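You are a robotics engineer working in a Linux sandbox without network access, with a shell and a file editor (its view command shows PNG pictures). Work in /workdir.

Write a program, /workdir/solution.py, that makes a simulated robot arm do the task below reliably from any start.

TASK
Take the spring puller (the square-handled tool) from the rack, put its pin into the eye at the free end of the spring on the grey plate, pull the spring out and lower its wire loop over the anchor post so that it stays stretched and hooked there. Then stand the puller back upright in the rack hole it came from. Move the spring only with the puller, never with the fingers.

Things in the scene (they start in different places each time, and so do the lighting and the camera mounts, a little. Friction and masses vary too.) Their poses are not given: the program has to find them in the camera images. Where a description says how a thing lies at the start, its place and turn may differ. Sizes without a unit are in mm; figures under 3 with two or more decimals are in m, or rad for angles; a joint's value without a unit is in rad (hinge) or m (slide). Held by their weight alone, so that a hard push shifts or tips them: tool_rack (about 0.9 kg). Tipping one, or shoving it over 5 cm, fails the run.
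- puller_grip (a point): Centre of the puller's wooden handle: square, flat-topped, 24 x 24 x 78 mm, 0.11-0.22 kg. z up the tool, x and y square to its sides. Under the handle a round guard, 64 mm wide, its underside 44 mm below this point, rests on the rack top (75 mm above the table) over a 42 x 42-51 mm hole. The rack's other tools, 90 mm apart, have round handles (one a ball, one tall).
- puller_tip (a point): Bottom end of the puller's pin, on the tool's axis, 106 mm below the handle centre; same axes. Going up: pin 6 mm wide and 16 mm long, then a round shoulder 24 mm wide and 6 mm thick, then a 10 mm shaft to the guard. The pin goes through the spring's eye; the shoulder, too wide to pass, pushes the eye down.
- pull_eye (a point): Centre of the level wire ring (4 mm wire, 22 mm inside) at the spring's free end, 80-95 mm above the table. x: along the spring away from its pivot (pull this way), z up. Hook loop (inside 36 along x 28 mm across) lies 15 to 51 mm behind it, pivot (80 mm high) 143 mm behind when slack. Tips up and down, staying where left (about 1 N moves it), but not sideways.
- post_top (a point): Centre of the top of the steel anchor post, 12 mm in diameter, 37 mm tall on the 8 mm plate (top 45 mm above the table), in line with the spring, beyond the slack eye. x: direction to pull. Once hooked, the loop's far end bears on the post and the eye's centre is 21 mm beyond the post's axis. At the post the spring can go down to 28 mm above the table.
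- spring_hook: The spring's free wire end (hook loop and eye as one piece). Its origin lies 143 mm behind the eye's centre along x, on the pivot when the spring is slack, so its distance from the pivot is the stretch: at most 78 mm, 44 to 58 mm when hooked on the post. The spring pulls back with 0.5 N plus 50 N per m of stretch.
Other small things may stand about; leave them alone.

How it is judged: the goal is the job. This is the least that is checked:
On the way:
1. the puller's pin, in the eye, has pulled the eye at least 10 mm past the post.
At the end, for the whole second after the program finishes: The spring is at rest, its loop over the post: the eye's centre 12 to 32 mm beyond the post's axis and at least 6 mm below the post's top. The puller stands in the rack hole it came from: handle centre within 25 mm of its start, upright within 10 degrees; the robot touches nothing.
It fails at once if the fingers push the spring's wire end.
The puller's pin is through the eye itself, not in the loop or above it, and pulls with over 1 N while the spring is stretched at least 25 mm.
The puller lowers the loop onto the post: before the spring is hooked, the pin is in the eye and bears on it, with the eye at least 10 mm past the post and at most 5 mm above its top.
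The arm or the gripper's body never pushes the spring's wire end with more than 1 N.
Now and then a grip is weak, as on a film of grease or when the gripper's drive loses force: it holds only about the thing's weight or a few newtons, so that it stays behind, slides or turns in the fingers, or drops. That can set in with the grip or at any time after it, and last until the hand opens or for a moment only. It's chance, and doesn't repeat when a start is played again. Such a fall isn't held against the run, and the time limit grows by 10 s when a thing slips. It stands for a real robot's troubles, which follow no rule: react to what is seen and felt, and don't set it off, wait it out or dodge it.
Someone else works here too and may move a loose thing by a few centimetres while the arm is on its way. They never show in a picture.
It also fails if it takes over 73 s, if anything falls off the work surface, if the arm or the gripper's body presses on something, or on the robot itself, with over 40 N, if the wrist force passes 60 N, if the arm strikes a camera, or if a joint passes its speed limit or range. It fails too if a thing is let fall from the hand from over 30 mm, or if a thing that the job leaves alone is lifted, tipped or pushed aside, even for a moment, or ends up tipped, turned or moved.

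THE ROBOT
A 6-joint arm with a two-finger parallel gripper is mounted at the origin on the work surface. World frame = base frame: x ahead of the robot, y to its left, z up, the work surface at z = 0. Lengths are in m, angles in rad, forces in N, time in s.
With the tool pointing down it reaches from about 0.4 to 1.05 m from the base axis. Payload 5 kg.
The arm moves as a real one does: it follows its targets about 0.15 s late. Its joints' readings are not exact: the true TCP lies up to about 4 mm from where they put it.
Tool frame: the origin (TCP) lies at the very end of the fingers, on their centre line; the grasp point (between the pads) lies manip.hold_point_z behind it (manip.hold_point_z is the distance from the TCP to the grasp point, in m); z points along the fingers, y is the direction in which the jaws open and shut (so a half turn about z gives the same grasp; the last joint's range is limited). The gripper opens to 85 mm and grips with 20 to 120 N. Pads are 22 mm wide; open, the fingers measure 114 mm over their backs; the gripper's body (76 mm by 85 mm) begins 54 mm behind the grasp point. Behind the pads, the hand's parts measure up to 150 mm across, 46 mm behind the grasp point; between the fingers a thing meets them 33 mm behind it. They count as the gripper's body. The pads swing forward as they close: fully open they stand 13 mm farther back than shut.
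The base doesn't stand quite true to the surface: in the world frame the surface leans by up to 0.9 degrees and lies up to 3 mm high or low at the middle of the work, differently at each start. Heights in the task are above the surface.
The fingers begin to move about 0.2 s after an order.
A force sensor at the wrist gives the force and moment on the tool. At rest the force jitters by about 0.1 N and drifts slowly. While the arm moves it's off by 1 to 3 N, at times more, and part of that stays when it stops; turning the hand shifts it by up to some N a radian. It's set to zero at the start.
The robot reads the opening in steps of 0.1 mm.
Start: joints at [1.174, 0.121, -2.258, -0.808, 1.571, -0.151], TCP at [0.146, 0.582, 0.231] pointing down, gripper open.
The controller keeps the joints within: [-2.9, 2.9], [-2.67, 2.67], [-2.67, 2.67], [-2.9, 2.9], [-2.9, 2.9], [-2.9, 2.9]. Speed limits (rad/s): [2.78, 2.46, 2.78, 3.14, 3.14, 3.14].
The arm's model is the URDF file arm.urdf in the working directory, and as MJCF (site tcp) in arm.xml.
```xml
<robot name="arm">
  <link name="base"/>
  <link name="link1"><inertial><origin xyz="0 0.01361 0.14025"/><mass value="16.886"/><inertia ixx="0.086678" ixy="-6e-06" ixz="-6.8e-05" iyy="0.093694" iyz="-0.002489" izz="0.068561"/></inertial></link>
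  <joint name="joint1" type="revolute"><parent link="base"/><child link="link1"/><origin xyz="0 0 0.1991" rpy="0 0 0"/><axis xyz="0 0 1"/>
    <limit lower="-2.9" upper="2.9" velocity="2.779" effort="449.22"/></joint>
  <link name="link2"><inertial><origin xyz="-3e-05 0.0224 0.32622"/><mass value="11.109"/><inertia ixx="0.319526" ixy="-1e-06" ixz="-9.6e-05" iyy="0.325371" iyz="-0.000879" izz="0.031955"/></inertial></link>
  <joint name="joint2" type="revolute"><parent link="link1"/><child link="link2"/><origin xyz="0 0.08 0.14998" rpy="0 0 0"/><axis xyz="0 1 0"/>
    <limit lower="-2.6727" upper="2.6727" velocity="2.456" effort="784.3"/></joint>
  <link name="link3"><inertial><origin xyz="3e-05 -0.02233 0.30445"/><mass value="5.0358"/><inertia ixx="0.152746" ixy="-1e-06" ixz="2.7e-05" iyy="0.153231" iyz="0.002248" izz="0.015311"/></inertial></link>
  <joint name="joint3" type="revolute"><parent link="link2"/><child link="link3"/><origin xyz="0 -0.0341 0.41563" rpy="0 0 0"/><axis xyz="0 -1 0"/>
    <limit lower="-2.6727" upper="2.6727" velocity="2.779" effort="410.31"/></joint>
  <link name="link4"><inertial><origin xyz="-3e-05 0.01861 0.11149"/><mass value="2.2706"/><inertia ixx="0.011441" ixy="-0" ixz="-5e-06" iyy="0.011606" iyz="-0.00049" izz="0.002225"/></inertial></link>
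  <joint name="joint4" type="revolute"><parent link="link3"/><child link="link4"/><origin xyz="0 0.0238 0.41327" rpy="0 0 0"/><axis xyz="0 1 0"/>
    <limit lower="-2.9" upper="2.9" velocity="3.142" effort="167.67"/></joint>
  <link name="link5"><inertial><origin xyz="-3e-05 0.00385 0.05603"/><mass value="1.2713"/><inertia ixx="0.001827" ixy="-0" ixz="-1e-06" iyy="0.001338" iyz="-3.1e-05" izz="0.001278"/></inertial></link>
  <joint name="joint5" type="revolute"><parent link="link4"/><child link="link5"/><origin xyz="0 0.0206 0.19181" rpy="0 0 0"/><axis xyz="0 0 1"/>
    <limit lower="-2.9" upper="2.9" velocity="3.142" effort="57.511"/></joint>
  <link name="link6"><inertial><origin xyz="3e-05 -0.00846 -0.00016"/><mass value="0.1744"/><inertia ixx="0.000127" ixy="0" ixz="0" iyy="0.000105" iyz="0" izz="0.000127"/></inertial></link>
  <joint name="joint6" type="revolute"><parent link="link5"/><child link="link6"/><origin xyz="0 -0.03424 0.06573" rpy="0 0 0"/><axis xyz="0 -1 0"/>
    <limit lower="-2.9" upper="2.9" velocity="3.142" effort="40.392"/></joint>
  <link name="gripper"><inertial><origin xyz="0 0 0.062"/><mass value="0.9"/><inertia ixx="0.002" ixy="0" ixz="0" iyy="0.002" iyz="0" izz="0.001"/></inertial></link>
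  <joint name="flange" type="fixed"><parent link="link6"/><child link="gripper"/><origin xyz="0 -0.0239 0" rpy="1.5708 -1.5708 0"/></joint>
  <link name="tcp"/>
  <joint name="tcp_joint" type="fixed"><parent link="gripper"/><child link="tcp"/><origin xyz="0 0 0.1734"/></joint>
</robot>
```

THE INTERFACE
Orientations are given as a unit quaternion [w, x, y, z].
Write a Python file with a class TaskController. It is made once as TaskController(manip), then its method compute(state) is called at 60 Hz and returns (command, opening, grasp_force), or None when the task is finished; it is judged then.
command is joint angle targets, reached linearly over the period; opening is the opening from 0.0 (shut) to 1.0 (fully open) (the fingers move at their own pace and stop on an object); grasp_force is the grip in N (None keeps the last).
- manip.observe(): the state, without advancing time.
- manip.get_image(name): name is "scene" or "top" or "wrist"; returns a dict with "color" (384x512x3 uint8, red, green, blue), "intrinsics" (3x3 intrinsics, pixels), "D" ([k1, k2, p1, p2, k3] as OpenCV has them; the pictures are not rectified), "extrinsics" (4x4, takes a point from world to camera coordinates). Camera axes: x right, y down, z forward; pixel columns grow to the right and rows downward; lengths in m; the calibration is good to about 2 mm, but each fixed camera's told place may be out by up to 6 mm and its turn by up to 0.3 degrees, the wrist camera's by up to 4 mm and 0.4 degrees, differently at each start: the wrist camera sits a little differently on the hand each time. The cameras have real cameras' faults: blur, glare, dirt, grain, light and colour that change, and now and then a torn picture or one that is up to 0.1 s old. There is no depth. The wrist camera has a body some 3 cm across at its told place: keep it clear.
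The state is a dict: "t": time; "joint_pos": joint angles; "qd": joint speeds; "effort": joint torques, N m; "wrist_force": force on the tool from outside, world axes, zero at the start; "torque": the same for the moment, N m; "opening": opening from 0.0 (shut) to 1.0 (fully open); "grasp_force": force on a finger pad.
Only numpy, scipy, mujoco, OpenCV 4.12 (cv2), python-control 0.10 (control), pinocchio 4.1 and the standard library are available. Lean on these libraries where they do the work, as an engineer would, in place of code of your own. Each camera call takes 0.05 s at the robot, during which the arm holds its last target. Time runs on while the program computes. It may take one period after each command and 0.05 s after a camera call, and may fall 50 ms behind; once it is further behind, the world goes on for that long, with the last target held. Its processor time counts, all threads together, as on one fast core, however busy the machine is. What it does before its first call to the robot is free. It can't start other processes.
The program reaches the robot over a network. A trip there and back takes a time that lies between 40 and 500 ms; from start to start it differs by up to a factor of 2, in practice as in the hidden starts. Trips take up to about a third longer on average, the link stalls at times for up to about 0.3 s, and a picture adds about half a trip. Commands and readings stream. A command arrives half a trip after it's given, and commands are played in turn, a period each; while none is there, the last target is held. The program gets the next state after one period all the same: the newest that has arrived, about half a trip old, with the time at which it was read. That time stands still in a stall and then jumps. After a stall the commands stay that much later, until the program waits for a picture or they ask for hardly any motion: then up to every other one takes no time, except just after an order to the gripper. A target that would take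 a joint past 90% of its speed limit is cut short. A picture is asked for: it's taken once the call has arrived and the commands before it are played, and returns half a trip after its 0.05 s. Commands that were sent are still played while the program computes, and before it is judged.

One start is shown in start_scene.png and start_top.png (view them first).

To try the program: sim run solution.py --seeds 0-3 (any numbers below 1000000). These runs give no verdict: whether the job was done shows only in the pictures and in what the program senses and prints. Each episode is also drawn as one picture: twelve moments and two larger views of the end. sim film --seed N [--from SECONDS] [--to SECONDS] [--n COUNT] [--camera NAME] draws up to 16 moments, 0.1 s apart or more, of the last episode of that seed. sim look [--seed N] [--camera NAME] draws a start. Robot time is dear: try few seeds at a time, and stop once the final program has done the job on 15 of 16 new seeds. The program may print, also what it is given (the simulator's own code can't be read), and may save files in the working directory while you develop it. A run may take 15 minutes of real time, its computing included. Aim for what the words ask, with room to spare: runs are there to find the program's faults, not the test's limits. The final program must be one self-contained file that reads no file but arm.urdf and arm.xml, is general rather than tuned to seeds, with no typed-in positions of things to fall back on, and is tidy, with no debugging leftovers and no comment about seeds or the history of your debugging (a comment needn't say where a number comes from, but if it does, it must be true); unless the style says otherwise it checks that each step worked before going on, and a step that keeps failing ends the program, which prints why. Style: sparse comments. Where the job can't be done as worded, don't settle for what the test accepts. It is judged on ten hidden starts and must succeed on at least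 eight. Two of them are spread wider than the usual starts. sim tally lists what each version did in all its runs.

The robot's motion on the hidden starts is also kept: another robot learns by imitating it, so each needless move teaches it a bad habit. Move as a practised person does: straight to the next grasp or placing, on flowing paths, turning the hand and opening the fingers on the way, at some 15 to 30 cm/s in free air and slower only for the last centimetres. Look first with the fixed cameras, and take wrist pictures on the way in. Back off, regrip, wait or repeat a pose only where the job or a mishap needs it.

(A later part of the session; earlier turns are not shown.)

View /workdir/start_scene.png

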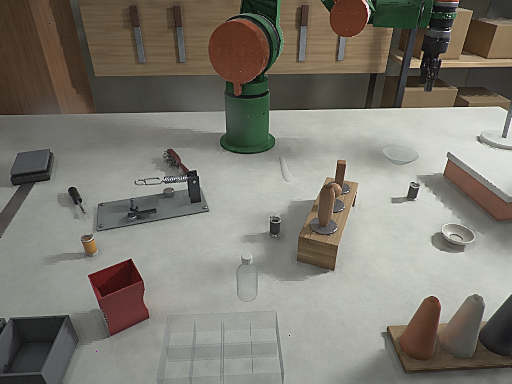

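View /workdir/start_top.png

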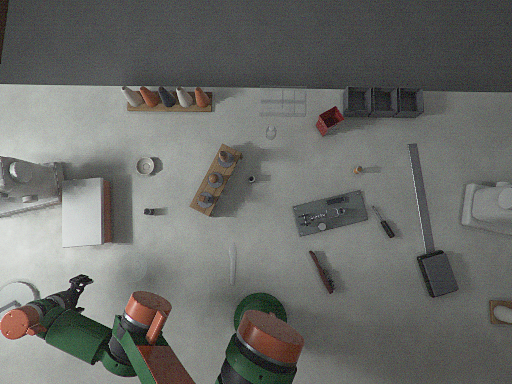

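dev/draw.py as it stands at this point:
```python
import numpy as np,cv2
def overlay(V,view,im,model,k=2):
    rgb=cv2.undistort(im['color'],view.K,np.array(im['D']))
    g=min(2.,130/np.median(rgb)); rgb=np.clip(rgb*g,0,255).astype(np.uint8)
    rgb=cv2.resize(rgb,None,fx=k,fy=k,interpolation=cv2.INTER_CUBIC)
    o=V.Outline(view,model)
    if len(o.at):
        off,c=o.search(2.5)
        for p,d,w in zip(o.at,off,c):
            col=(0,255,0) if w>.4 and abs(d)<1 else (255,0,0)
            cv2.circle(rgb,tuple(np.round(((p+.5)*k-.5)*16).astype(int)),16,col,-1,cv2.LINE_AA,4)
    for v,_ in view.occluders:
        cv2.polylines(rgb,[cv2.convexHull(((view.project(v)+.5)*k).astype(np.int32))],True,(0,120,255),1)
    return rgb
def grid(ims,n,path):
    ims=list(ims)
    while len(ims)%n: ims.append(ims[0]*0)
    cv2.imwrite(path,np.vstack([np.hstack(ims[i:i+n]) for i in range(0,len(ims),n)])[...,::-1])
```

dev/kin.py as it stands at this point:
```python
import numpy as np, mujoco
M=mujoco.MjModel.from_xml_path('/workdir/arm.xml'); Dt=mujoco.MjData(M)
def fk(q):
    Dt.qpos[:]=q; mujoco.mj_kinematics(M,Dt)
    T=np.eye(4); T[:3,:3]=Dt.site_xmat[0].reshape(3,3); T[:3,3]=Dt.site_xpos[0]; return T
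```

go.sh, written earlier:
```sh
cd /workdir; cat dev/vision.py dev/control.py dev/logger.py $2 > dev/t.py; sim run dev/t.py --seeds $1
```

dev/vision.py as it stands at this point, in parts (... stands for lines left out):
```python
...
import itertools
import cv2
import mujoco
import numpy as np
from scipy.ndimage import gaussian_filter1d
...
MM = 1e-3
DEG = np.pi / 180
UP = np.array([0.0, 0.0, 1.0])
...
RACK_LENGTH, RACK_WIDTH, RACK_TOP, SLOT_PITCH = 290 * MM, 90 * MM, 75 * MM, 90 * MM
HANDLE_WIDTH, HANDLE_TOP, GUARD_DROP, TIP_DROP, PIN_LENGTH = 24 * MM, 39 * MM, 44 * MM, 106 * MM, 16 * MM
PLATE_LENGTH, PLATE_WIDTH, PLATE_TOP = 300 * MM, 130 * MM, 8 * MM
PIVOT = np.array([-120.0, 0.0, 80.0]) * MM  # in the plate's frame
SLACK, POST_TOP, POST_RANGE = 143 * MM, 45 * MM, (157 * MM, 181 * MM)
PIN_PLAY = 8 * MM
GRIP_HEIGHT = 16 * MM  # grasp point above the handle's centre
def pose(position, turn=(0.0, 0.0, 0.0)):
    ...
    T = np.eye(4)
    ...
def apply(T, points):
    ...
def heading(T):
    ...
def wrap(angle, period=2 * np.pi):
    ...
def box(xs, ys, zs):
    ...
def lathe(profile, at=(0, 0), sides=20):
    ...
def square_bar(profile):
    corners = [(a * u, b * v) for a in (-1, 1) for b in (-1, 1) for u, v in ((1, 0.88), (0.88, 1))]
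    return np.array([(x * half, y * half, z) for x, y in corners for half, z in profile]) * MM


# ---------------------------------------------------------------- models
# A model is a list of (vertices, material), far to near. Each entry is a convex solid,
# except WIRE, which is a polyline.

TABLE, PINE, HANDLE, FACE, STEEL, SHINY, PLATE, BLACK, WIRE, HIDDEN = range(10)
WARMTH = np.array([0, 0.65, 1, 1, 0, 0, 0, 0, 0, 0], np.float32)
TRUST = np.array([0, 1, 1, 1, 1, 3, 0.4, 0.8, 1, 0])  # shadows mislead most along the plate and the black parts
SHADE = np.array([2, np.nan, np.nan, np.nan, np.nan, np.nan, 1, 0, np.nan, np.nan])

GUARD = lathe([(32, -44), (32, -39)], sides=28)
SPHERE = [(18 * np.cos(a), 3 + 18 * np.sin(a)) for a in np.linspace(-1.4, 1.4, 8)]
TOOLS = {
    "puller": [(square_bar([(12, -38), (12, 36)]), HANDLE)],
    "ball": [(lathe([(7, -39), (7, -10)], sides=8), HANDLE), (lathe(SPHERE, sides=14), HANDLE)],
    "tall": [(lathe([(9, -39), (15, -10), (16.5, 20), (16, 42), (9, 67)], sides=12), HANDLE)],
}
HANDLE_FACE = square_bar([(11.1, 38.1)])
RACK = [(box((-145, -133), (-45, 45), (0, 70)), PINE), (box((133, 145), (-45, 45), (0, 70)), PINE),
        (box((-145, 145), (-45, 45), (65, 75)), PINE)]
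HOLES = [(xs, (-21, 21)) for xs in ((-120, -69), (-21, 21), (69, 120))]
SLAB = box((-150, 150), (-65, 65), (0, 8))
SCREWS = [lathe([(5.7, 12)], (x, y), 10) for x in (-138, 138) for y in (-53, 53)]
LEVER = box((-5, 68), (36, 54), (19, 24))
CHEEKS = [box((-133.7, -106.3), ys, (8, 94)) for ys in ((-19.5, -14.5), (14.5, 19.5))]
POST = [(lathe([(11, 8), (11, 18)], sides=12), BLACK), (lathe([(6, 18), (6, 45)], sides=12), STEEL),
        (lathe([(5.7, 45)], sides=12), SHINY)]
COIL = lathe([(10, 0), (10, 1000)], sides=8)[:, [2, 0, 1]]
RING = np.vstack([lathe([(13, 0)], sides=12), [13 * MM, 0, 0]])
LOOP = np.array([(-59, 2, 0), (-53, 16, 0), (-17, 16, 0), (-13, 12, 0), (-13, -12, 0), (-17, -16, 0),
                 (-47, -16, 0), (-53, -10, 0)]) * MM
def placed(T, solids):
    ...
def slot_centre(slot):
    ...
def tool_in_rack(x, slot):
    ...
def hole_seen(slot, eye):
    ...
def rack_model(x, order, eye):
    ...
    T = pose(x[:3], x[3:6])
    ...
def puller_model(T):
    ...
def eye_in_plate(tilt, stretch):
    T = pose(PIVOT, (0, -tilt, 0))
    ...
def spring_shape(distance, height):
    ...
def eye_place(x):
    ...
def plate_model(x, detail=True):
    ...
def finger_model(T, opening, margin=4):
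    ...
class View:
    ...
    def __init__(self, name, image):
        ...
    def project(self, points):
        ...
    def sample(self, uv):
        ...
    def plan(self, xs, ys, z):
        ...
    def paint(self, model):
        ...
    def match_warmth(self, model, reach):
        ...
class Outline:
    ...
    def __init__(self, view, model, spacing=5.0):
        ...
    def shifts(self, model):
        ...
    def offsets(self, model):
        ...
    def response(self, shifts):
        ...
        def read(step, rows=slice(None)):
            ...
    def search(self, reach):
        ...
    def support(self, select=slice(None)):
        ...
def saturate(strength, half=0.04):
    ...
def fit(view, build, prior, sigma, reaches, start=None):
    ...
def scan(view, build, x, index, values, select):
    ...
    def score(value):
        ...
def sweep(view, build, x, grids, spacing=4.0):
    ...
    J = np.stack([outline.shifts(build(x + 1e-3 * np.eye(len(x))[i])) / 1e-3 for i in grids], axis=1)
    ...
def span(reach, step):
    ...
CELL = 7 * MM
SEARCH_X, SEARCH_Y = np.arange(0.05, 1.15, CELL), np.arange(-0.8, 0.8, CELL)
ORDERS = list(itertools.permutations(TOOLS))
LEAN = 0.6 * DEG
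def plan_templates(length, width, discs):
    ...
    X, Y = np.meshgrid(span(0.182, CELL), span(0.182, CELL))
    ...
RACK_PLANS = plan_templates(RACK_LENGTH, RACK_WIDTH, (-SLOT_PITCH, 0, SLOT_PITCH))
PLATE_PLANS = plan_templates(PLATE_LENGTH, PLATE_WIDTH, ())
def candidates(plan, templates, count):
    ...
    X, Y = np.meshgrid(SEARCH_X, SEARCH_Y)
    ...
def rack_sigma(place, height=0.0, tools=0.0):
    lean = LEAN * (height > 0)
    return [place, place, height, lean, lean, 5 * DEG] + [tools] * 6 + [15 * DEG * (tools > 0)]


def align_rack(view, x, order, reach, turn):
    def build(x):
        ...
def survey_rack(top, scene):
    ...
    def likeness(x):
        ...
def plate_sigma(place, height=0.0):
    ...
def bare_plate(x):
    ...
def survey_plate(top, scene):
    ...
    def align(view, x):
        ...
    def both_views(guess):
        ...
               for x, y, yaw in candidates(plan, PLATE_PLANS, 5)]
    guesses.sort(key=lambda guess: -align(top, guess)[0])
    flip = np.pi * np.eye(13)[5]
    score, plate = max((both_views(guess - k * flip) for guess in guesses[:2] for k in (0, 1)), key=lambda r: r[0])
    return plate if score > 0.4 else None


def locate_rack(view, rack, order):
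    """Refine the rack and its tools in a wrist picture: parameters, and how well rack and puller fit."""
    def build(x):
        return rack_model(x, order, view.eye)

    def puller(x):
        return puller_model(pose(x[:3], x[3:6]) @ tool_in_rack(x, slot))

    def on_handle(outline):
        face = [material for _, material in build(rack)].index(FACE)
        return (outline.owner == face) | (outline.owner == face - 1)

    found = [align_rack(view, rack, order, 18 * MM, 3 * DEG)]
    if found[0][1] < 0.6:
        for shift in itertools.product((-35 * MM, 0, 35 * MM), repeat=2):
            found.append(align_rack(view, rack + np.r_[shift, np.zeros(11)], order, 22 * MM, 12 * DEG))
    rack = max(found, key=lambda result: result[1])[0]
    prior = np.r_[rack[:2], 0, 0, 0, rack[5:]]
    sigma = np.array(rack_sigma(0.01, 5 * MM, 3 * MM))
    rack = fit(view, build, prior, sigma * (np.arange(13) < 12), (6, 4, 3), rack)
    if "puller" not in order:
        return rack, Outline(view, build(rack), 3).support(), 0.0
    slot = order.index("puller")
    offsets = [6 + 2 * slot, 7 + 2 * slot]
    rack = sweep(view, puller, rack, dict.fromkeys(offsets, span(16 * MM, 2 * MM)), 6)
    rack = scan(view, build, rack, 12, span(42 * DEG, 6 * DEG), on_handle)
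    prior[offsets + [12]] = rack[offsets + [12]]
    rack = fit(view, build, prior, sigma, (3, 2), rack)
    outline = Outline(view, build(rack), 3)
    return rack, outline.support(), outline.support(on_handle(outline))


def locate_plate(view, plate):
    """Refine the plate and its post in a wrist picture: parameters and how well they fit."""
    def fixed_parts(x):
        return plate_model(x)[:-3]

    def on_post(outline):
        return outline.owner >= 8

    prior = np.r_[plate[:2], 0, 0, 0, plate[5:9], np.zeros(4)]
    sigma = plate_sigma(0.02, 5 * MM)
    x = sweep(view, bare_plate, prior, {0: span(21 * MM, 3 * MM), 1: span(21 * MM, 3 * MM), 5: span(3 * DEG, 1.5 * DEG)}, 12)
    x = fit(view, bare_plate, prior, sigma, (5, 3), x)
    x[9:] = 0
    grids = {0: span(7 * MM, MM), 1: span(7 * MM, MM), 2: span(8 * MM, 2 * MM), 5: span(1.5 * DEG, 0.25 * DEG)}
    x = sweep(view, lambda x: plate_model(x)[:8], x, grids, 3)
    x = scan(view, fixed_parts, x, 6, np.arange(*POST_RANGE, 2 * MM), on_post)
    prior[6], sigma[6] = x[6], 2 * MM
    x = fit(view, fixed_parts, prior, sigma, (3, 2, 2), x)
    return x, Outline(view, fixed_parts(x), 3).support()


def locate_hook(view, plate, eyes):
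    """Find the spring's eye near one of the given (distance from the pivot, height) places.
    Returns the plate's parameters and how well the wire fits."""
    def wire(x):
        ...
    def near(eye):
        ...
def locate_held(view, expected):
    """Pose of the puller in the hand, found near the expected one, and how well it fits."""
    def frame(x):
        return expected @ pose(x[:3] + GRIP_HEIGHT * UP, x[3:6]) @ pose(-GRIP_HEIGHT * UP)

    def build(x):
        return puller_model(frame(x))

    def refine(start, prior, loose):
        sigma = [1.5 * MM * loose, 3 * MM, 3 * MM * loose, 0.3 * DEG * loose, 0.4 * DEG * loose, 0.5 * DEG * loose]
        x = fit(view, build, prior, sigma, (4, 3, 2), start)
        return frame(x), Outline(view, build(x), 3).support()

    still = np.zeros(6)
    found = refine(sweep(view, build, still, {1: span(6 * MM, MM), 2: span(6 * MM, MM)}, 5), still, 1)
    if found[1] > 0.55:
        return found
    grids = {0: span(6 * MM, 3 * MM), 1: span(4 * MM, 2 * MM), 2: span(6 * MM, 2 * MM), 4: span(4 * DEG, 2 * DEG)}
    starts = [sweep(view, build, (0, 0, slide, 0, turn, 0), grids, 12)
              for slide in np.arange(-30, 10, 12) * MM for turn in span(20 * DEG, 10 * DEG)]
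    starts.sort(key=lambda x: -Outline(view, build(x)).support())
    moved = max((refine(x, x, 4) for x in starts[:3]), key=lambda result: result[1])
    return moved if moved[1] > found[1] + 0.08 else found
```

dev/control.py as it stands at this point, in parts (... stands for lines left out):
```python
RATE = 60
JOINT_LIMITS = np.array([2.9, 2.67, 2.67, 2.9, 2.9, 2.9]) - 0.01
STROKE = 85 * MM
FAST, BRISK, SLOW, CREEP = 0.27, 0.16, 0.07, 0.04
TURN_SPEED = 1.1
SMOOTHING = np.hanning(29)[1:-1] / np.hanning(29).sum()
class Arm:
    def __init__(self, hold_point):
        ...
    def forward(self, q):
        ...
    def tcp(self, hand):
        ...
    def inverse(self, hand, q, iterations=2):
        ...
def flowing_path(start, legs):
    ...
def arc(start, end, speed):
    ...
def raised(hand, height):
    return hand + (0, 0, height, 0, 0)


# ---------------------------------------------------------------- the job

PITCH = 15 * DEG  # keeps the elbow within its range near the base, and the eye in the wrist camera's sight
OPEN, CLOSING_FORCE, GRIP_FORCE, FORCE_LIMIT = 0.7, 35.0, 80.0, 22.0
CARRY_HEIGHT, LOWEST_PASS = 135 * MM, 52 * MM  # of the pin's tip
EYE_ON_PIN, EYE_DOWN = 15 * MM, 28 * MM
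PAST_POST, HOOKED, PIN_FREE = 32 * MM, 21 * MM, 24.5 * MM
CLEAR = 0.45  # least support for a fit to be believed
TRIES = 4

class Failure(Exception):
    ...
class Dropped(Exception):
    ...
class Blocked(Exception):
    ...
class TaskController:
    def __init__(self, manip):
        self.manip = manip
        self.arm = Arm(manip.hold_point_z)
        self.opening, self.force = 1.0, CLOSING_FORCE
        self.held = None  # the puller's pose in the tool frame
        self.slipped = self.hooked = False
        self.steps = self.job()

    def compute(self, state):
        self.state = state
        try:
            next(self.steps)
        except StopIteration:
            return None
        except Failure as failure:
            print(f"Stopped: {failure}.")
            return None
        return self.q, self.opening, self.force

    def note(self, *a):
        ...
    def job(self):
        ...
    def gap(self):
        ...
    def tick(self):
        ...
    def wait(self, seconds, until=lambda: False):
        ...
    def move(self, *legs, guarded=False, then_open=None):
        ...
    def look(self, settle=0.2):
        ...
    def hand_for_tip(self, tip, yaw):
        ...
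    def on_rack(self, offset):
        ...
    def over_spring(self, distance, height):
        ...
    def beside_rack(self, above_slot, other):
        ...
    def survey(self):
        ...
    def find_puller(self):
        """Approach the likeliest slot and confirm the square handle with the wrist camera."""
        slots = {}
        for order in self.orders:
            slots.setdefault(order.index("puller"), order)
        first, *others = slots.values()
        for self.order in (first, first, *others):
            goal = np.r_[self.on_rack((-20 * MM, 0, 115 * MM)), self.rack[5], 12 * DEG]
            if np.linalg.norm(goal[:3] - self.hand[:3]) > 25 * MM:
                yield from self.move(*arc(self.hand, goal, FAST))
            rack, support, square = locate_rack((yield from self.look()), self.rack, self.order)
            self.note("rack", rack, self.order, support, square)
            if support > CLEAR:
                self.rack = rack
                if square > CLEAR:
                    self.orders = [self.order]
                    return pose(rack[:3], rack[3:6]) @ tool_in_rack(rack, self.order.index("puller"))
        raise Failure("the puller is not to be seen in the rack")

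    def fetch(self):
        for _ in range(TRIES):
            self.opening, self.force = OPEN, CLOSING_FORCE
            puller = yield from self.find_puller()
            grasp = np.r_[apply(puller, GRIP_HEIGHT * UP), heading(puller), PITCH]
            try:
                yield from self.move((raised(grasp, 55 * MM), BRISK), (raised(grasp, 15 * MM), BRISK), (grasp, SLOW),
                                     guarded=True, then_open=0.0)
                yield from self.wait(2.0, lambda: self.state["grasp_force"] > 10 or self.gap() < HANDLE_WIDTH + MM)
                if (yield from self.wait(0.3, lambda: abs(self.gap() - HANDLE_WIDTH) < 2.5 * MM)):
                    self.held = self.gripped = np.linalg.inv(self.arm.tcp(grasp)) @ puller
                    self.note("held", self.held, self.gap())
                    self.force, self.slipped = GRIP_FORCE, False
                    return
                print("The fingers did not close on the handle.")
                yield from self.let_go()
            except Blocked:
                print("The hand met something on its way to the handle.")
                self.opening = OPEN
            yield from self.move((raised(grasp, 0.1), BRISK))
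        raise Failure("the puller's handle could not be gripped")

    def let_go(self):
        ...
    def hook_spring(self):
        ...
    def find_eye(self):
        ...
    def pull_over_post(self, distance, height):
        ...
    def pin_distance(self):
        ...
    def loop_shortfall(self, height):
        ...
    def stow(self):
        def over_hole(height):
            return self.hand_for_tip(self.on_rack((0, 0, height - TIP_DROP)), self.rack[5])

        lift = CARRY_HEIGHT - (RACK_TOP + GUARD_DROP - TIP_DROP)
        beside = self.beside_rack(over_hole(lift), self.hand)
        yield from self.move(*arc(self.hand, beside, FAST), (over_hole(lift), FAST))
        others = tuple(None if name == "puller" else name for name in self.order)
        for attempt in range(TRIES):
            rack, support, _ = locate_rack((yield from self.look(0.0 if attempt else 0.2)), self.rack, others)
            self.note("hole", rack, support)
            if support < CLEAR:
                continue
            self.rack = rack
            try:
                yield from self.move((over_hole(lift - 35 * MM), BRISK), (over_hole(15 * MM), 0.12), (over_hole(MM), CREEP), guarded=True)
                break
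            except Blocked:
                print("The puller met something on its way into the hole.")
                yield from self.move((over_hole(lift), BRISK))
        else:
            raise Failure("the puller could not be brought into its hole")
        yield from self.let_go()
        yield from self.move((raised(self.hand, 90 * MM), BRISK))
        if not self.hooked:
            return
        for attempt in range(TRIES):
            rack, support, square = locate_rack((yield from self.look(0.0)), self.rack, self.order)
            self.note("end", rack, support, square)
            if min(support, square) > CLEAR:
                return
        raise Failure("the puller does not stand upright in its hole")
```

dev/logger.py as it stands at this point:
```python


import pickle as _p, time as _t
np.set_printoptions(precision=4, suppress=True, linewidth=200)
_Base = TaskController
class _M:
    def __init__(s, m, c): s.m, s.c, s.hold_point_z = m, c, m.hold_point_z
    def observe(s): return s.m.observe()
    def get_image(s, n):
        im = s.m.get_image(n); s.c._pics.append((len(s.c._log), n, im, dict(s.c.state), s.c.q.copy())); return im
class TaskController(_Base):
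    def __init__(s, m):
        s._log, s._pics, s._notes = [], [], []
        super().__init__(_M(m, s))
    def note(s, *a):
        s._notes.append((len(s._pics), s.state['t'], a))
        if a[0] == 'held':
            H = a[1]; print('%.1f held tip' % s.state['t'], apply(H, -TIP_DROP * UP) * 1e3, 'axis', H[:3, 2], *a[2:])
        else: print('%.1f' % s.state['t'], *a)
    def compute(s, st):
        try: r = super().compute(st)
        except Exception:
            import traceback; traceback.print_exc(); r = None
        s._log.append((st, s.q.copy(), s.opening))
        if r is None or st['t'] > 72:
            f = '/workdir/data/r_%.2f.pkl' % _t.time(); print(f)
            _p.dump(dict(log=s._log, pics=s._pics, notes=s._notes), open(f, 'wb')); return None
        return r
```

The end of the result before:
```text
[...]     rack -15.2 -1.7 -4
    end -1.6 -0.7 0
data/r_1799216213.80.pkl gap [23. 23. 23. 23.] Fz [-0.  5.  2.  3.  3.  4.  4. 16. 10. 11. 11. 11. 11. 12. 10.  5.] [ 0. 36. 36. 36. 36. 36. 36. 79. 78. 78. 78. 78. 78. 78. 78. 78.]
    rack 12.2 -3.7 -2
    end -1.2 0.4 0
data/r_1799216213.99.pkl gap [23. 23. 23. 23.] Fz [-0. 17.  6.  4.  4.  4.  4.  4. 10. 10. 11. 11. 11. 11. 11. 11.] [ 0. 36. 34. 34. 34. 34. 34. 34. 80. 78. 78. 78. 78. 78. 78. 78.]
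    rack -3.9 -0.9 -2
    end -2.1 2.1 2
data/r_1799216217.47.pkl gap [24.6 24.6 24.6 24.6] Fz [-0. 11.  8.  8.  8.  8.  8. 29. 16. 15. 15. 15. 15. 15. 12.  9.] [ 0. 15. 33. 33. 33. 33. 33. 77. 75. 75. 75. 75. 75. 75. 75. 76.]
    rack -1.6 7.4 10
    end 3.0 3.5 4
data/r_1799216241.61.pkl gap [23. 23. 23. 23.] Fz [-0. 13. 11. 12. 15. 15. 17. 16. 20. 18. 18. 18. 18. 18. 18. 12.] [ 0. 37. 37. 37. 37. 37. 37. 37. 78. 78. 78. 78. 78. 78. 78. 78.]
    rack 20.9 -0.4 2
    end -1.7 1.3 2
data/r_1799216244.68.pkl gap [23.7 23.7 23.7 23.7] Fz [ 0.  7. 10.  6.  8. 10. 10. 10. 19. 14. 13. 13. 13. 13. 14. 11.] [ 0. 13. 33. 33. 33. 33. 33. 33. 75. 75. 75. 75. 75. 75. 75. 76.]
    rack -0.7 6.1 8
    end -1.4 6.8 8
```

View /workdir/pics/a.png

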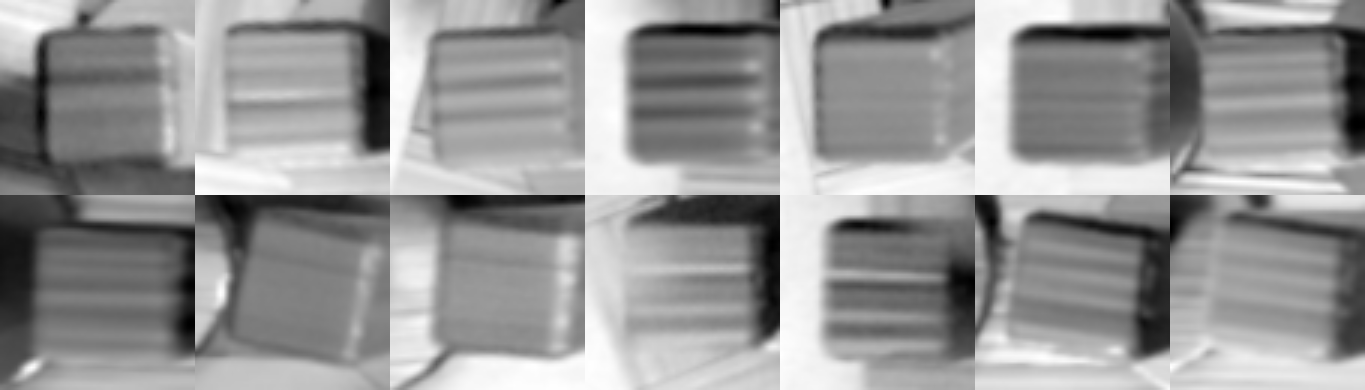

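```bash
cd /workdir; python - <<'E'
s=open('dev/vision.py').read()
s=s.replace("square_bar([(12, -38), (12, 36)])","square_bar([(11.9, -37), (11.9, 36)])").replace("lathe([(32, -44), (32, -39)], sides=28)","lathe([(31.8, -44), (31.8, -39)], sides=28)")
a=s.index('def locate_rack'); b=s.index('def locate_plate')
s=s[:a]+'''def locate_rack(view, rack, order):
    """Refine the rack, which may have been moved, in a wrist picture: parameters and how well they fit."""
    def build(x):
        return rack_model(x, order, view.eye)

    found = [align_rack(view, rack, order, 18 * MM, 3 * DEG)]
    if found[0][1] < 0.6:
        for shift in itertools.product((-35 * MM, 0, 35 * MM), repeat=2):
            found.append(align_rack(view, rack + np.r_[shift, np.zeros(11)], order, 22 * MM, 12 * DEG))
    rack = max(found, key=lambda result: result[1])[0]
    rack = fit(view, build, np.r_[rack[:2], 0, 0, 0, rack[5:]], rack_sigma(0.01, 5 * MM, 3 * MM), (5, 3, 2), rack)
    outline = Outline(view, build(rack), 3)
    return rack, outline.support(np.isin(outline.material, (PINE, STEEL)))


def face_turn(view, puller):
    """How far the edges and grain of the handle's top face are turned from the given pose."""
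    X, Y = np.meshgrid(span(14 * MM, 0.5 * MM), span(14 * MM, 0.5 * MM))
    face = view.sample(view.project(apply(puller, np.stack([X, Y, np.full_like(X, HANDLE_TOP)], -1))))
    gradient = (cv2.Scharr(face, -1, 1, 0) + 1j * cv2.Scharr(face, -1, 0, 1))[1:-1, 1:-1]
    weights = saturate(np.abs(gradient), np.percentile(np.abs(gradient), 75) + 1e-6)
    votes = np.histogram(wrap(np.angle(gradient), np.pi / 2), 90, (-np.pi / 4, np.pi / 4), weights=weights)[0]
    return (gaussian_filter1d(votes, 4, mode="wrap").argmax() - 44.5) * DEG


def locate_standing(view, rack, order):
    """Refine the puller in its slot: the rack's parameters, and by how much the square handle
    fits better than the round ones."""
    slot = order.index("puller")
    offsets = [6 + 2 * slot, 7 + 2 * slot]

    def frame(x):
        return pose(x[:3], x[3:6]) @ tool_in_rack(x, slot)

    def build(x):
        return placed(pose(x[:3], x[3:6]), RACK) + puller_model(frame(x))

    def handle_support(solids):
        outline = Outline(view, build(rack)[:4] + placed(frame(rack), solids), 3)
        return outline.support(outline.owner >= 4)

    rack = sweep(view, build, rack, dict.fromkeys(offsets, span(16 * MM, MM)))
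    rack = scan(view, build, rack, 12, span(42 * DEG, 6 * DEG), lambda outline: outline.owner >= 4)
    for _ in range(2):
        rack[12] = wrap(rack[12] + face_turn(view, frame(rack)), np.pi / 2)
        rack = fit(view, build, rack, 3 * MM * np.isin(np.arange(13), offsets), (3,))
    square = handle_support(TOOLS["puller"] + [(HANDLE_FACE, FACE)])
    return rack, square - max(handle_support(TOOLS["ball"]), handle_support(TOOLS["tall"]))


'''+s[b:]
s=s.replace("[tools] * 6 + [15 * DEG * (tools > 0)]","[tools] * 6 + [0]")
s=s.replace("[1.5 * MM * loose, 3 * MM, 3 * MM * loose, 0.3 * DEG * loose, 0.4 * DEG * loose, 0.5 * DEG * loose]","[0.4 * MM * loose, 3 * MM, 3 * MM, 0.15 * DEG * loose, 0.15 * DEG * loose, 0.5 * DEG * loose]").replace("refine(x, x, 4)","refine(x, x, 10)")
open('dev/vision.py','w').write(s)
E
cat > dev/m.py <<'E'
import pickle,glob,numpy as np,cv2,sys,time
sys.path.insert(0,'dev'); import vision as V; from vision import *; from draw import *; from kin import fk
np.set_printoptions(precision=2,suppress=True,linewidth=220)
for f in sorted(glob.glob('data/r_*'))[2:]:
    d=pickle.load(open(f,'rb')); P=d['pics']; mount=np.linalg.inv(fk(P[0][4]))@np.linalg.inv(P[0][2]['extrinsics'])
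    print(f)
    for N in [n for n in d['notes'] if n[2][0] in('rack','end')]:
        im=P[N[0]-1][2]; v=View('wrist',im); x=N[2][1].copy(); x[6:]=0; tcp=np.linalg.inv(mount@v.E); v.occluders=finger_model(tcp,.7)
        if N[2][0]=='rack': order=N[2][2]
        t=time.time(); x,a=locate_rack(v,x,order); y,b=locate_standing(v,x,order); t=time.time()-t
        wrong=[locate_standing(v,x,o)[1] for o in (order[1:]+order[:1],order[2:]+order[:2])]
        print('  ',N[2][0],y[:3]*1e3,y[6:12]*1e3,np.array([y[12]/DEG,a,b,t]),np.array(wrong))
    Ns=[n for n in d['notes'] if n[2][0]=='held']; H=Ns[0][2][1]; r=[]
    for N in Ns[1:]:
        v=View('wrist',P[N[0]-1][2]); tcp=np.linalg.inv(mount@v.E); v.occluders=finger_model(tcp,.27)
        U,s=locate_held(v,tcp@H); H=np.linalg.inv(tcp)@U; r.append(np.r_[apply(H,-TIP_DROP*UP)*1e3,s])
    print('  ',*r)
E
python dev/m.py
```

```text
data/r_1799216210.84.pkl
   rack [481.32 198.52  -0.58] [-0.75  2.98  1.31  0.83  0.    0.  ] [-19.     0.89   0.49   0.25] [ 0.   -0.85]
   end [480.64 198.15  -1.3 ] [0.15 0.12 1.62 1.   0.   0.  ] [-2.    0.87  0.49  0.07] [ 0.   -0.12]
   [ 31.86   0.38 100.55   0.7 ] [ 31.8    0.17 100.49   0.69] [ 31.76   0.34 100.67   0.71] [31.49  0.39 99.27  0.73]
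data/r_1799216213.80.pkl
   rack [574.47 250.8    0.48] [ 1.71 -1.41 -1.79 -2.78  0.    0.  ] [10.    0.85  0.45  0.07] [ 0.   -0.06]
   end [574.61 251.1    0.04] [-0.43  0.45 -0.27 -0.58  0.    0.  ] [-1.    0.68  0.59  0.26] [ 0.   -0.06]
   [ 32.12   0.59 100.82   0.73] [ 32.18   0.5  100.94   0.69] [ 32.18   0.58 100.78   0.73] [ 32.25   0.56 100.84   0.77]
data/r_1799216213.99.pkl
   rack [509.7  297.35   0.26] [ 0.22  2.73 -1.87 -0.92  2.03  1.28] [-5.    0.83  0.39  0.09] [-0.41 -0.21]
   end [510.62 297.11   0.84] [ 0.01  2.83 -0.46 -0.5   1.77  1.34] [0.   0.84 0.35 0.09] [-0.46 -0.21]
   [31.81  0.88 98.9   0.72] [31.85  0.79 98.88  0.71] [31.89  0.91 98.82  0.76] [31.95  0.87 98.75  0.76]
data/r_1799216217.47.pkl
   rack [468.25 342.93   1.26] [ 0.01 -0.77 -3.04  1.06  2.26 -2.02] [9.   0.83 0.41 0.09] [-0.28 -0.63]
   end [469.38 343.48   0.98] [ 0.22 -0.45 -1.26 -0.5   1.15 -2.43] [8.   0.84 0.38 0.09] [-0.35 -0.38]
   [ 32.18   0.69 100.34   0.62] [ 32.15   0.78 100.37   0.56] [ 32.2    0.66 100.85   0.59] [ 32.14   0.54 101.22   0.64]
data/r_1799216241.61.pkl
   rack [605.84 315.41   3.82] [ 1.42 -2.43  0.12  0.76  0.    0.  ] [22.    0.85  0.37  0.26] [0. 0.]
   end [606.04 315.26   3.58] [1.92 1.09 0.01 0.9  0.   0.  ] [0.   0.87 0.41 0.09] [ 0.   -0.36]
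   [31.58  2.12 99.3   0.65] [ 31.91   1.73 100.57   0.56] [31.6   2.24 99.34  0.62] [ 31.93   1.86 100.53   0.59]
data/r_1799216244.68.pkl
   rack [470.61 180.05   2.46] [-0.24  2.47  0.4  -1.57  0.29 -2.34] [7.   0.86 0.38 0.41] [-0.14 -0.3 ]
   end [470.54 180.22   1.93] [ 0.02  2.46  1.12 -1.91 -0.86  0.74] [7.   0.82 0.36 0.09] [-0.28 -0.18]
   [ 31.8   -1.2  100.33   0.7 ] [ 31.76  -1.42 100.28   0.61] [ 31.8   -1.3  100.36   0.67] [ 31.85  -1.14 100.39   0.65]
```

```bash
cd /workdir; python - <<'E'
s=open('dev/control.py').read()
s=s.replace("OPEN, CLOSING_FORCE, GRIP_FORCE, FORCE_LIMIT = 0.7, 35.0, 80.0, 22.0","OPEN, GRIP_FORCE, FORCE_LIMIT = 0.7, 55.0, 22.0")
s=s.replace("self.opening, self.force = 1.0, CLOSING_FORCE","self.opening = 1.0").replace("self.opening, self.force = OPEN, CLOSING_FORCE","self.opening = OPEN").replace("self.force, self.slipped = GRIP_FORCE, False","self.slipped = False").replace("self.opening, self.force","self.opening, GRIP_FORCE")
s=s.replace('''            rack, support, square = locate_rack((yield from self.look()), self.rack, self.order)
            self.note("rack", rack, self.order, support, square)
            if support > CLEAR:
                self.rack = rack
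                if square > CLEAR:
                    self.orders = [self.order]
                    return pose(rack[:3], rack[3:6]) @ tool_in_rack(rack, self.order.index("puller"))
        raise Failure("the puller is not to be seen in the rack")
''','''            if self.stands_in_slot((yield from self.look())):
                self.orders = [self.order]
                return pose(self.rack[:3], self.rack[3:6]) @ tool_in_rack(self.rack, self.order.index("puller"))
        raise Failure("the puller is not to be seen in the rack")

    def stands_in_slot(self, view):
        rack, support = locate_rack(view, self.rack, self.order)
        if support < CLEAR:
            self.note("norack", rack, support)
            return False
        self.rack, square = locate_standing(view, rack, self.order)
        self.note("rack", self.rack, self.order, support, square)
        return square > 0.15
''')
s=s.replace("rack, support, _ = locate_rack","rack, support = locate_rack").replace("(over_hole(MM), CREEP)","(over_hole(1.5 * MM), CREEP)")
s=s.replace('''            rack, support, square = locate_rack((yield from self.look(0.0)), self.rack, self.order)
            self.note("end", rack, support, square)
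            if min(support, square) > CLEAR:
''','''            if self.stands_in_slot((yield from self.look(0.1))):
''')
open('dev/control.py','w').write(s)
s=open('dev/logger.py').read()
s=s.replace("""            H = a[1]; print('%.1f held tip' % s.state['t'], apply(H, -TIP_DROP * UP) * 1e3, 'axis', H[:3, 2], *a[2:])
        else: print('%.1f' % s.state['t'], *a)""","""            H = a[1]; print('%.1f held' % s.state['t'], (apply(H, -TIP_DROP * UP) * 1e3).round(1), 'pitch %.1f s %.2f gap %.1f gf %.0f' % (np.arcsin(-H[0, 2]) / DEG, a[2], s.gap() * 1e3, s.state['grasp_force']))
        else: print('%.1f' % s.state['t'], *[round(float(b), 2) if isinstance(b, float) else (b * 1e3).round().astype(int).tolist() if isinstance(b, np.ndarray) else b for b in a])""")
open('dev/logger.py','w').write(s)
E
bash dev/go.sh 8-19 | grep -v 'printed:\|drawn'
```

```text
seed 8: ran (22.53 s, 0.33 s of it while the program computed)
  peaks (forces smoothed over 0.04 s; joint_speed as a share of its limit): {'wrist_N': 15.49, 'joint_speed': 0.22}
    0.0 survey [513, 265, 0, 0, 0, 45] [534, -223, 0, 0, 0, -1372] ('puller', 'ball', 'tall') [1756, 1681, 1669, 1625, 1619, 1609]
    3.2 rack [512, 265, -1, 0, -1, 37, -1, -1, 1, 3, 0, 0, 70] ('puller', 'ball', 'tall') 0.85 0.52
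    5.3 held [31.7 -0.  99.1] pitch 15.1 s 0.02 gap 24.0 gf 9
    8.6 held [31.7 -0.5 99.2] pitch 15.1 s 0.66 gap 23.3 gf 54
    8.6 plate [534, -222, 0, -4, -4, -1380, 171] [142, 86] 0.86 0.9
    11.0 held [31.7 -0.7 99.4] pitch 15.0 s 0.61 gap 23.3 gf 54
    11.0 pulled [30, 68] 0.84
    14.3 held [31.7 -0.7 99.3] pitch 15.0 s 0.63 gap 23.3 gf 54
    14.3 plate [534, -223, 0, -5, -3, -1381, 170] [191, 32] 0.82 0.79
    17.3 held [31.7 -0.7 99.3] pitch 15.0 s 0.69 gap 23.3 gf 54
    17.3 hole [513, 265, -2, 0, -3, 35, -1, -1, 1, 3, 0, 0, 70] 0.89
    20.5 rack [512, 265, -2, 1, 1, 36, -1, 0, 2, 3, 0, 0, 17] ('puller', 'ball', 'tall') 0.85 0.46
    The spring is hooked and the puller is back in the rack.
    /workdir/data/r_1799216418.37.pkl
seed 9: ran (20.92 s, 0.46 s of it while the program computed)
  peaks (forces smoothed over 0.04 s; joint_speed as a share of its limit): {'wrist_N': 10.44, 'joint_speed': 0.2}
    0.0 survey [558, 250, 0, 0, 0, 550] [512, -122, 0, 0, 0, -1400] ('puller', 'tall', 'ball') [1764, 1719, 1673, 1639, 1634, 1634]
    3.4 rack [553, 243, -1, 0, -4, 542, 1, -1, 2, -1, 0, 0, -52] ('puller', 'tall', 'ball') 0.88 0.41
    5.3 held [32.1 -0.1 99. ] pitch 15.2 s 0.02 gap 24.3 gf 44
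    7.9 held [ 32.4   2.2 100.1] pitch 15.2 s 0.67 gap 24.0 gf 53
    7.9 plate [509, -128, 1, -4, -4, -1385, 169] [142, 90] 0.75 0.85
    10.5 held [ 32.4   2.  100.3] pitch 15.2 s 0.59 gap 24.0 gf 53
    10.5 pulled [30, 67] 0.88
    13.5 held [ 32.3   2.2 100.2] pitch 15.2 s 0.62 gap 24.0 gf 54
    13.5 plate [509, -128, 0, -4, -3, -1386, 169] [189, 32] 0.71 0.73
    15.9 held [32.1  2.6 99.4] pitch 15.2 s 0.65 gap 24.0 gf 54
    15.9 hole [553, 244, -1, 4, -5, 542, 1, -1, 2, -1, 0, 0, -52] 0.84
    19.3 rack [553, 243, -2, 4, 0, 541, 0, 0, 2, -1, 0, 0, -87] ('puller', 'tall', 'ball') 0.86 0.51
    The spring is hooked and the puller is back in the rack.
    /workdir/data/r_1799216418.56.pkl
seed 10: ran (22.75 s, 0.53 s of it while the program computed)
  peaks (forces smoothed over 0.04 s; joint_speed as a share of its limit): {'wrist_N': 10.82, 'joint_speed': 0.25}
    0.0 survey [522, 236, 0, 0, 0, -25] [654, -194, 0, 0, 0, -1804] ('tall', 'ball', 'puller') [1784, 1740, 1738, 1691, 1685, 1681]
    3.7 rack [519, 237, -2, 1, 3, -30, 0, -2, 0, -1, -2, 3, -349] ('tall', 'ball', 'puller') 0.81 0.48
    5.9 held [31.2 -0.1 99.2] pitch 14.8 s 0.02 gap 23.9 gf 1
    8.9 held [31.4 -1.7 99.8] pitch 14.8 s 0.62 gap 23.3 gf 54
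    8.9 plate [654, -194, -3, -6, 3, -1824, 167] [143, 84] 0.74 0.8
    11.6 held [31.5 -2.2 99.8] pitch 14.8 s 0.58 gap 23.3 gf 54
    11.6 pulled [29, 68] 0.8
    14.8 held [31.5 -1.8 99.9] pitch 14.8 s 0.62 gap 23.3 gf 54
    14.8 plate [654, -194, -3, -5, 1, -1824, 168] [188, 29] 0.7 0.65
    17.5 held [31.6 -2.1 99.8] pitch 14.9 s 0.64 gap 23.3 gf 54
    17.5 hole [518, 236, -3, 0, 5, -23, 0, -2, 0, -1, -2, 3, -349] 0.9
    21.0 rack [518, 237, -1, 1, 6, -30, 0, -2, 1, -1, 0, 1, 17] ('tall', 'ball', 'puller') 0.85 0.41
    The spring is hooked and the puller is back in the rack.
    /workdir/data/r_1799216417.05.pkl
seed 11: ran (22.19 s, 0.94 s of it while the program computed)
  peaks (forces smoothed over 0.04 s; joint_speed as a share of its limit): {'wrist_N': 17.48, 'joint_speed': 0.25}
    0.0 survey [426, 140, 0, 0, 0, -96] [424, -205, 0, 0, 0, -1896] ('ball', 'puller', 'tall') [1776, 1734, 1711, 1688, 1660, 1656]
    3.6 rack [430, 137, -5, -3, -4, -100, 0, 1, 0, 3, 0, 0, 297] ('ball', 'puller', 'tall') 0.87 0.41
    6.0 held [31.9  0.4 99. ] pitch 15.2 s 0.02 gap 23.3 gf 53
    8.7 held [32.   2.4 98.8] pitch 15.2 s 0.74 gap 23.3 gf 54
    8.7 plate [427, -209, -3, 5, -5, -1909, 163] [142, 86] 0.83 0.88
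    11.2 held [32.2  2.3 99.7] pitch 15.2 s 0.64 gap 23.3 gf 54
    11.2 pulled [31, 66] 0.89
    14.3 held [32.1  2.4 98.8] pitch 15.2 s 0.72 gap 23.3 gf 54
    14.3 plate [427, -208, -3, 5, -4, -1909, 163] [183, 32] 0.81 0.82
    16.7 held [32.3  2.4 99.9] pitch 15.2 s 0.67 gap 23.3 gf 54
    16.7 hole [430, 137, -5, 3, -1, -103, 0, 1, 0, 3, 1, 0, 297] 0.78
    20.2 rack [430, 137, -5, 1, -4, -101, 1, 1, -1, 0, 0, 0, -17] ('ball', 'puller', 'tall') 0.83 0.46
    The spring is hooked and the puller is back in the rack.
    /workdir/data/r_1799216416.41.pkl
seed 12: ran (21.5 s, 0.36 s of it while the program computed)
  peaks (forces smoothed over 0.04 s; joint_speed as a share of its limit): {'wrist_N': 10.6, 'joint_speed': 0.22}
    0.0 survey [507, 288, 0, 0, 0, 265] [601, -221, 0, 0, 0, -1783] ('puller', 'ball', 'tall') [1837, 1767, 1762, 1695, 1695, 1692]
    3.0 rack [510, 284, 0, 0, -6, 251, 0, 0, -2, 1, 0, 0, -209] ('puller', 'ball', 'tall') 0.93 0.51
    4.9 held [32.3 -0.2 99. ] pitch 15.3 s 0.02 gap 24.0 gf 10
    8.2 held [32.5  0.2 99.7] pitch 15.3 s 0.69 gap 23.3 gf 54
    8.2 plate [603, -228, 5, 6, 0, -1807, 165] [142, 94] 0.76 0.86
    10.6 held [32.5  0.  99.8] pitch 15.3 s 0.64 gap 23.3 gf 54
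    10.6 pulled [30, 67] 0.87
    13.6 held [32.4  0.2 99.8] pitch 15.3 s 0.69 gap 23.3 gf 54
    13.6 plate [603, -228, 5, 6, 0, -1808, 165] [185, 30] 0.74 0.77
    16.6 held [32.4  0.  99.7] pitch 15.3 s 0.61 gap 23.3 gf 54
    16.6 hole [511, 284, 0, 0, -6, 250, 0, 0, -2, 1, 0, 0, -209] 0.88
    19.9 rack [511, 284, 0, -6, -4, 251, 0, 0, -2, 1, 0, 0, -52] ('puller', 'ball', 'tall') 0.9 0.6
    The spring is hooked and the puller is back in the rack.
    /workdir/data/r_1799216450.71.pkl
seed 13: ran (21.27 s, 0.4 s of it while the program computed)
  peaks (forces smoothed over 0.04 s; joint_speed as a share of its limit): {'wrist_N': 9.86, 'joint_speed': 0.25}
    0.0 survey [503, 158, 0, 0, 0, 133] [614, -211, 0, 0, 0, -1734] ('puller', 'ball', 'tall') [1766, 1702, 1690, 1642, 1635, 1627]
    3.3 rack [502, 150, 2, -1, -2, 127, 0, 0, 0, -2, 0, 0, 314] ('puller', 'ball', 'tall') 0.9 0.43
    5.1 held [31.8  0.2 99.1] pitch 15.1 s 0.02 gap 23.3 gf 55
    8.0 held [ 32.1   2.5 100.1] pitch 15.1 s 0.69 gap 23.3 gf 54
    8.0 plate [611, -220, -1, -2, -3, -1746, 163] [143, 82] 0.84 0.87
    10.5 held [ 32.1   2.4 100.2] pitch 15.1 s 0.61 gap 23.3 gf 54
    10.5 pulled [30, 68] 0.84
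    13.5 held [ 32.1   2.6 100.1] pitch 15.1 s 0.69 gap 23.3 gf 54
    13.5 plate [611, -220, -1, -3, -2, -1746, 163] [183, 32] 0.85 0.83
    16.3 held [ 32.2   2.5 100.4] pitch 15.1 s 0.67 gap 23.3 gf 54
    16.3 hole [502, 150, 1, -2, -4, 126, 0, 0, 0, -2, 0, 0, 314] 0.9
    19.6 rack [502, 150, 2, -1, -1, 128, 0, 0, 1, -2, 0, 0, 17] ('puller', 'ball', 'tall') 0.9 0.45
    The spring is hooked and the puller is back in the rack.
    /workdir/data/r_1799216450.72.pkl
seed 14: ran (22.3 s, 0.46 s of it while the program computed)
  peaks (forces smoothed over 0.04 s; joint_speed as a share of its limit): {'wrist_N': 15.26, 'joint_speed': 0.29}
    0.0 survey [551, 190, 0, 0, 0, 141] [501, -270, 0, 0, 0, -1315] ('puller', 'tall', 'ball') [1787, 1718, 1698, 1651, 1643, 1640]
    3.4 rack [555, 181, -1, -3, -3, 127, -1, -1, -1, 0, 0, 0, 471] ('puller', 'tall', 'ball') 0.86 0.36
    5.4 held [31.7  0.4 99.1] pitch 15.1 s 0.02 gap 23.9 gf 1
    8.4 held [31.9  1.7 99.9] pitch 15.1 s 0.68 gap 23.3 gf 54
    8.4 plate [502, -277, 2, 5, -1, -1330, 169] [142, 93] 0.74 0.87
    11.0 held [ 32.    1.7 100.1] pitch 15.1 s 0.69 gap 23.3 gf 54
    11.0 pulled [29, 66] 0.9
    14.1 held [ 32.    1.7 100. ] pitch 15.1 s 0.72 gap 23.3 gf 54
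    14.1 plate [503, -277, 2, 6, -2, -1330, 168] [188, 30] 0.73 0.67
    16.9 held [ 32.    1.6 100. ] pitch 15.1 s 0.68 gap 23.3 gf 54
    16.9 hole [555, 181, -1, 1, -4, 127, -1, -1, -1, 0, 0, 0, 471] 0.78
    20.3 rack [555, 181, -1, 2, -4, 126, -1, 1, -2, 0, 0, 0, -17] ('puller', 'tall', 'ball') 0.85 0.45
    The spring is hooked and the puller is back in the rack.
    /workdir/data/r_1799216453.14.pkl
seed 15: ran (22.17 s, 0.61 s of it while the program computed)
  peaks (forces smoothed over 0.04 s; joint_speed as a share of its limit): {'wrist_N': 14.06, 'joint_speed': 0.18}
    0.0 survey [510, 339, 0, 0, 0, 194] [564, -170, 0, 0, 0, -1888] ('tall', 'puller', 'ball') [1830, 1767, 1730, 1705, 1685, 1682]
    3.0 rack [512, 337, 2, 8, 0, 179, 0, -1, 2, -1, 0, 2, 17] ('tall', 'puller', 'ball') 0.88 0.55
    5.1 held [31.6 -1.  99.1] pitch 15.0 s 0.02 gap 23.3 gf 55
    8.3 held [ 32.   -4.2 100.6] pitch 15.0 s 0.63 gap 23.3 gf 54
    8.3 plate [568, -173, -3, -1, 5, -1899, 168] [143, 89] 0.79 0.88
    10.9 held [ 32.1  -4.2 100.6] pitch 15.0 s 0.61 gap 23.3 gf 54
    10.9 pulled [29, 68] 0.87
    14.2 held [ 32.1  -4.3 100.7] pitch 15.0 s 0.59 gap 23.3 gf 54
    14.2 plate [568, -173, -3, -3, 7, -1899, 168] [188, 32] 0.82 0.78
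    17.1 held [ 32.1  -4.3 100.6] pitch 15.0 s 0.58 gap 23.3 gf 54
    17.1 hole [512, 337, 3, 0, -2, 178, 0, -1, 2, -1, 0, 2, 17] 0.86
    20.5 rack [512, 337, 2, 4, -3, 177, 1, -1, 0, -1, 0, 3, 0] ('tall', 'puller', 'ball') 0.86 0.5
    The spring is hooked and the puller is back in the rack.
    /workdir/data/r_1799216452.80.pkl
seed 16: ran (20.92 s, 0.82 s of it while the program computed)
  peaks (forces smoothed over 0.04 s; joint_speed as a share of its limit): {'wrist_N': 8.85, 'joint_speed': 0.21}
    0.0 survey [484, 169, 0, 0, 0, 355] [594, -98, 0, 0, 0, -1677] ('tall', 'puller', 'ball') [1816, 1759, 1731, 1686, 1684, 1664]
    3.4 rack [487, 170, 4, -3, -2, 348, 2, 1, -1, 3, 1, 0, -52] ('tall', 'puller', 'ball') 0.89 0.47
    5.5 held [31.9  0.4 99.1] pitch 15.2 s 0.02 gap 23.5 gf 54
    7.9 held [ 32.3   0.9 100.8] pitch 15.1 s 0.65 gap 23.5 gf 53
    7.9 plate [597, -96, 5, -2, -4, -1688, 168] [142, 92] 0.76 0.9
    10.7 held [ 32.3   0.5 101.1] pitch 15.1 s 0.68 gap 23.5 gf 53
    10.7 pulled [29, 67] 0.85
    13.7 held [ 32.2   0.9 101. ] pitch 15.1 s 0.66 gap 23.5 gf 54
    13.7 plate [597, -96, 5, -2, -6, -1688, 168] [188, 32] 0.72 0.68
    15.7 held [ 31.9   0.9 100.1] pitch 15.1 s 0.63 gap 23.5 gf 54
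    15.7 hole [487, 171, 4, 1, -3, 350, 2, 1, -1, 3, 0, 0, -52] 0.86
    19.3 rack [487, 171, 4, -3, -2, 349, 2, 1, 0, 0, 1, 0, -87] ('tall', 'puller', 'ball') 0.87 0.57
    The spring is hooked and the puller is back in the rack.
    /workdir/data/r_1799216483.64.pkl
seed 17: ran (23.21 s, 0.57 s of it while the program computed)
  peaks (forces smoothed over 0.04 s; joint_speed as a share of its limit): {'wrist_N': 15.46, 'joint_speed': 0.28}
    0.0 survey [591, 180, 0, 0, 0, 133] [564, -295, 0, 0, 0, -1667] ('puller', 'ball', 'tall') [1750, 1698, 1689, 1674, 1671, 1632]
    3.8 rack [603, 170, 3, 1, -3, 120, -3, 0, -1, -2, 0, 0, -489] ('puller', 'ball', 'tall') 0.87 0.42
    6.2 held [31.8 -0.3 99.1] pitch 15.1 s 0.02 gap 23.3 gf 56
    9.3 held [31.9 -0.1 99.5] pitch 15.1 s 0.67 gap 23.3 gf 54
    9.3 plate [574, -306, -1, 3, 3, -1674, 164] [143, 85] 0.77 0.85
    11.9 held [31.9 -0.5 99.6] pitch 15.1 s 0.68 gap 23.3 gf 54
    11.9 pulled [30, 68] 0.84
    15.0 held [31.8 -0.3 99.7] pitch 15.1 s 0.64 gap 23.3 gf 54
    15.0 plate [574, -306, -2, 4, 4, -1674, 165] [185, 29] 0.77 0.72
    17.9 held [31.8 -0.4 99.6] pitch 15.1 s 0.69 gap 23.3 gf 54
    17.9 hole [603, 171, 3, 2, -5, 122, -3, 0, -2, -2, 0, 0, -489] 0.84
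    21.4 rack [603, 171, 3, 4, -2, 123, -1, -1, -3, -2, 0, 0, 0] ('puller', 'ball', 'tall') 0.82 0.34
    The spring is hooked and the puller is back in the rack.
    /workdir/data/r_1799216487.42.pkl
seed 18: ran (23.08 s, 1.04 s of it while the program computed)
  peaks (forces smoothed over 0.04 s; joint_speed as a share of its limit): {'wrist_N': 14.97, 'joint_speed': 0.19}
    0.0 survey [579, 311, 0, 0, 0, 333] [476, -177, 0, 0, 0, -1871] ('ball', 'puller', 'tall') [1831, 1759, 1757, 1706, 1700, 1692]
    3.5 rack [578, 305, 5, 0, -6, 328, -3, 2, 0, -2, 0, -2, 105] ('ball', 'puller', 'tall') 0.75 0.55
    5.9 held [32.3  0.  98.9] pitch 15.4 s 0.02 gap 23.9 gf 1
    9.1 held [32.4  1.5 99.1] pitch 15.4 s 0.76 gap 23.3 gf 54
    9.1 plate [475, -183, 4, 10, 2, -1874, 172] [143, 87] 0.8 0.83
    11.7 held [32.6  1.3 99.5] pitch 15.4 s 0.71 gap 23.3 gf 54
    11.7 pulled [30, 68] 0.81
    14.7 held [32.5  1.5 99. ] pitch 15.4 s 0.76 gap 23.3 gf 54
    14.7 plate [475, -183, 4, 10, 4, -1875, 171] [192, 31] 0.78 0.61
    17.7 held [32.7  1.3 99.6] pitch 15.4 s 0.71 gap 23.3 gf 54
    17.7 hole [578, 306, 5, 1, -2, 329, -3, 2, 0, -2, 0, -3, 105] 0.75
    21.1 rack [579, 306, 5, 2, -5, 329, -4, 2, -1, 0, 1, -3, 0] ('ball', 'puller', 'tall') 0.82 0.53
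    The spring is hooked and the puller is back in the rack.
    /workdir/data/r_1799216489.71.pkl
seed 19: ran (20.65 s, 0.38 s of it while the program computed)
  peaks (forces smoothed over 0.04 s; joint_speed as a share of its limit): {'wrist_N': 9.11, 'joint_speed': 0.2}
    0.0 survey [431, 135, 0, 0, 0, 106] [504, -118, 0, 0, 0, -1880] ('tall', 'ball', 'puller') [1769, 1707, 1700, 1660, 1656, 1647]
    3.6 rack [428, 131, -2, 2, -6, 88, 0, 0, 0, -2, 1, 0, 122] ('tall', 'ball', 'puller') 0.85 0.42
    5.6 held [32.4 -0.2 98.9] pitch 15.4 s 0.02 gap 23.3 gf 54
    7.9 held [32.1 -1.6 98.1] pitch 15.4 s 0.70 gap 23.3 gf 54
    7.9 plate [502, -127, -1, 11, 6, -1892, 165] [143, 88] 0.79 0.8
    10.4 held [32.1 -1.7 98.1] pitch 15.4 s 0.68 gap 23.3 gf 54
    10.4 pulled [31, 68] 0.81
    13.4 held [32.1 -1.6 97.8] pitch 15.4 s 0.72 gap 23.3 gf 54
    13.4 plate [502, -127, -1, 11, 6, -1892, 165] [185, 32] 0.78 0.83
    15.6 held [32.2 -1.6 98. ] pitch 15.4 s 0.75 gap 23.3 gf 54
    15.6 hole [428, 131, -1, -1, -4, 86, 0, 0, 0, -2, 1, 0, 122] 0.88
    19.0 rack [427, 131, -2, 0, -8, 88, 0, 0, 0, -2, 0, 0, 0] ('tall', 'ball', 'puller') 0.86 0.41
    The spring is hooked and the puller is back in the rack.
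    /workdir/data/r_1799216485.75.pkl
12 run
```

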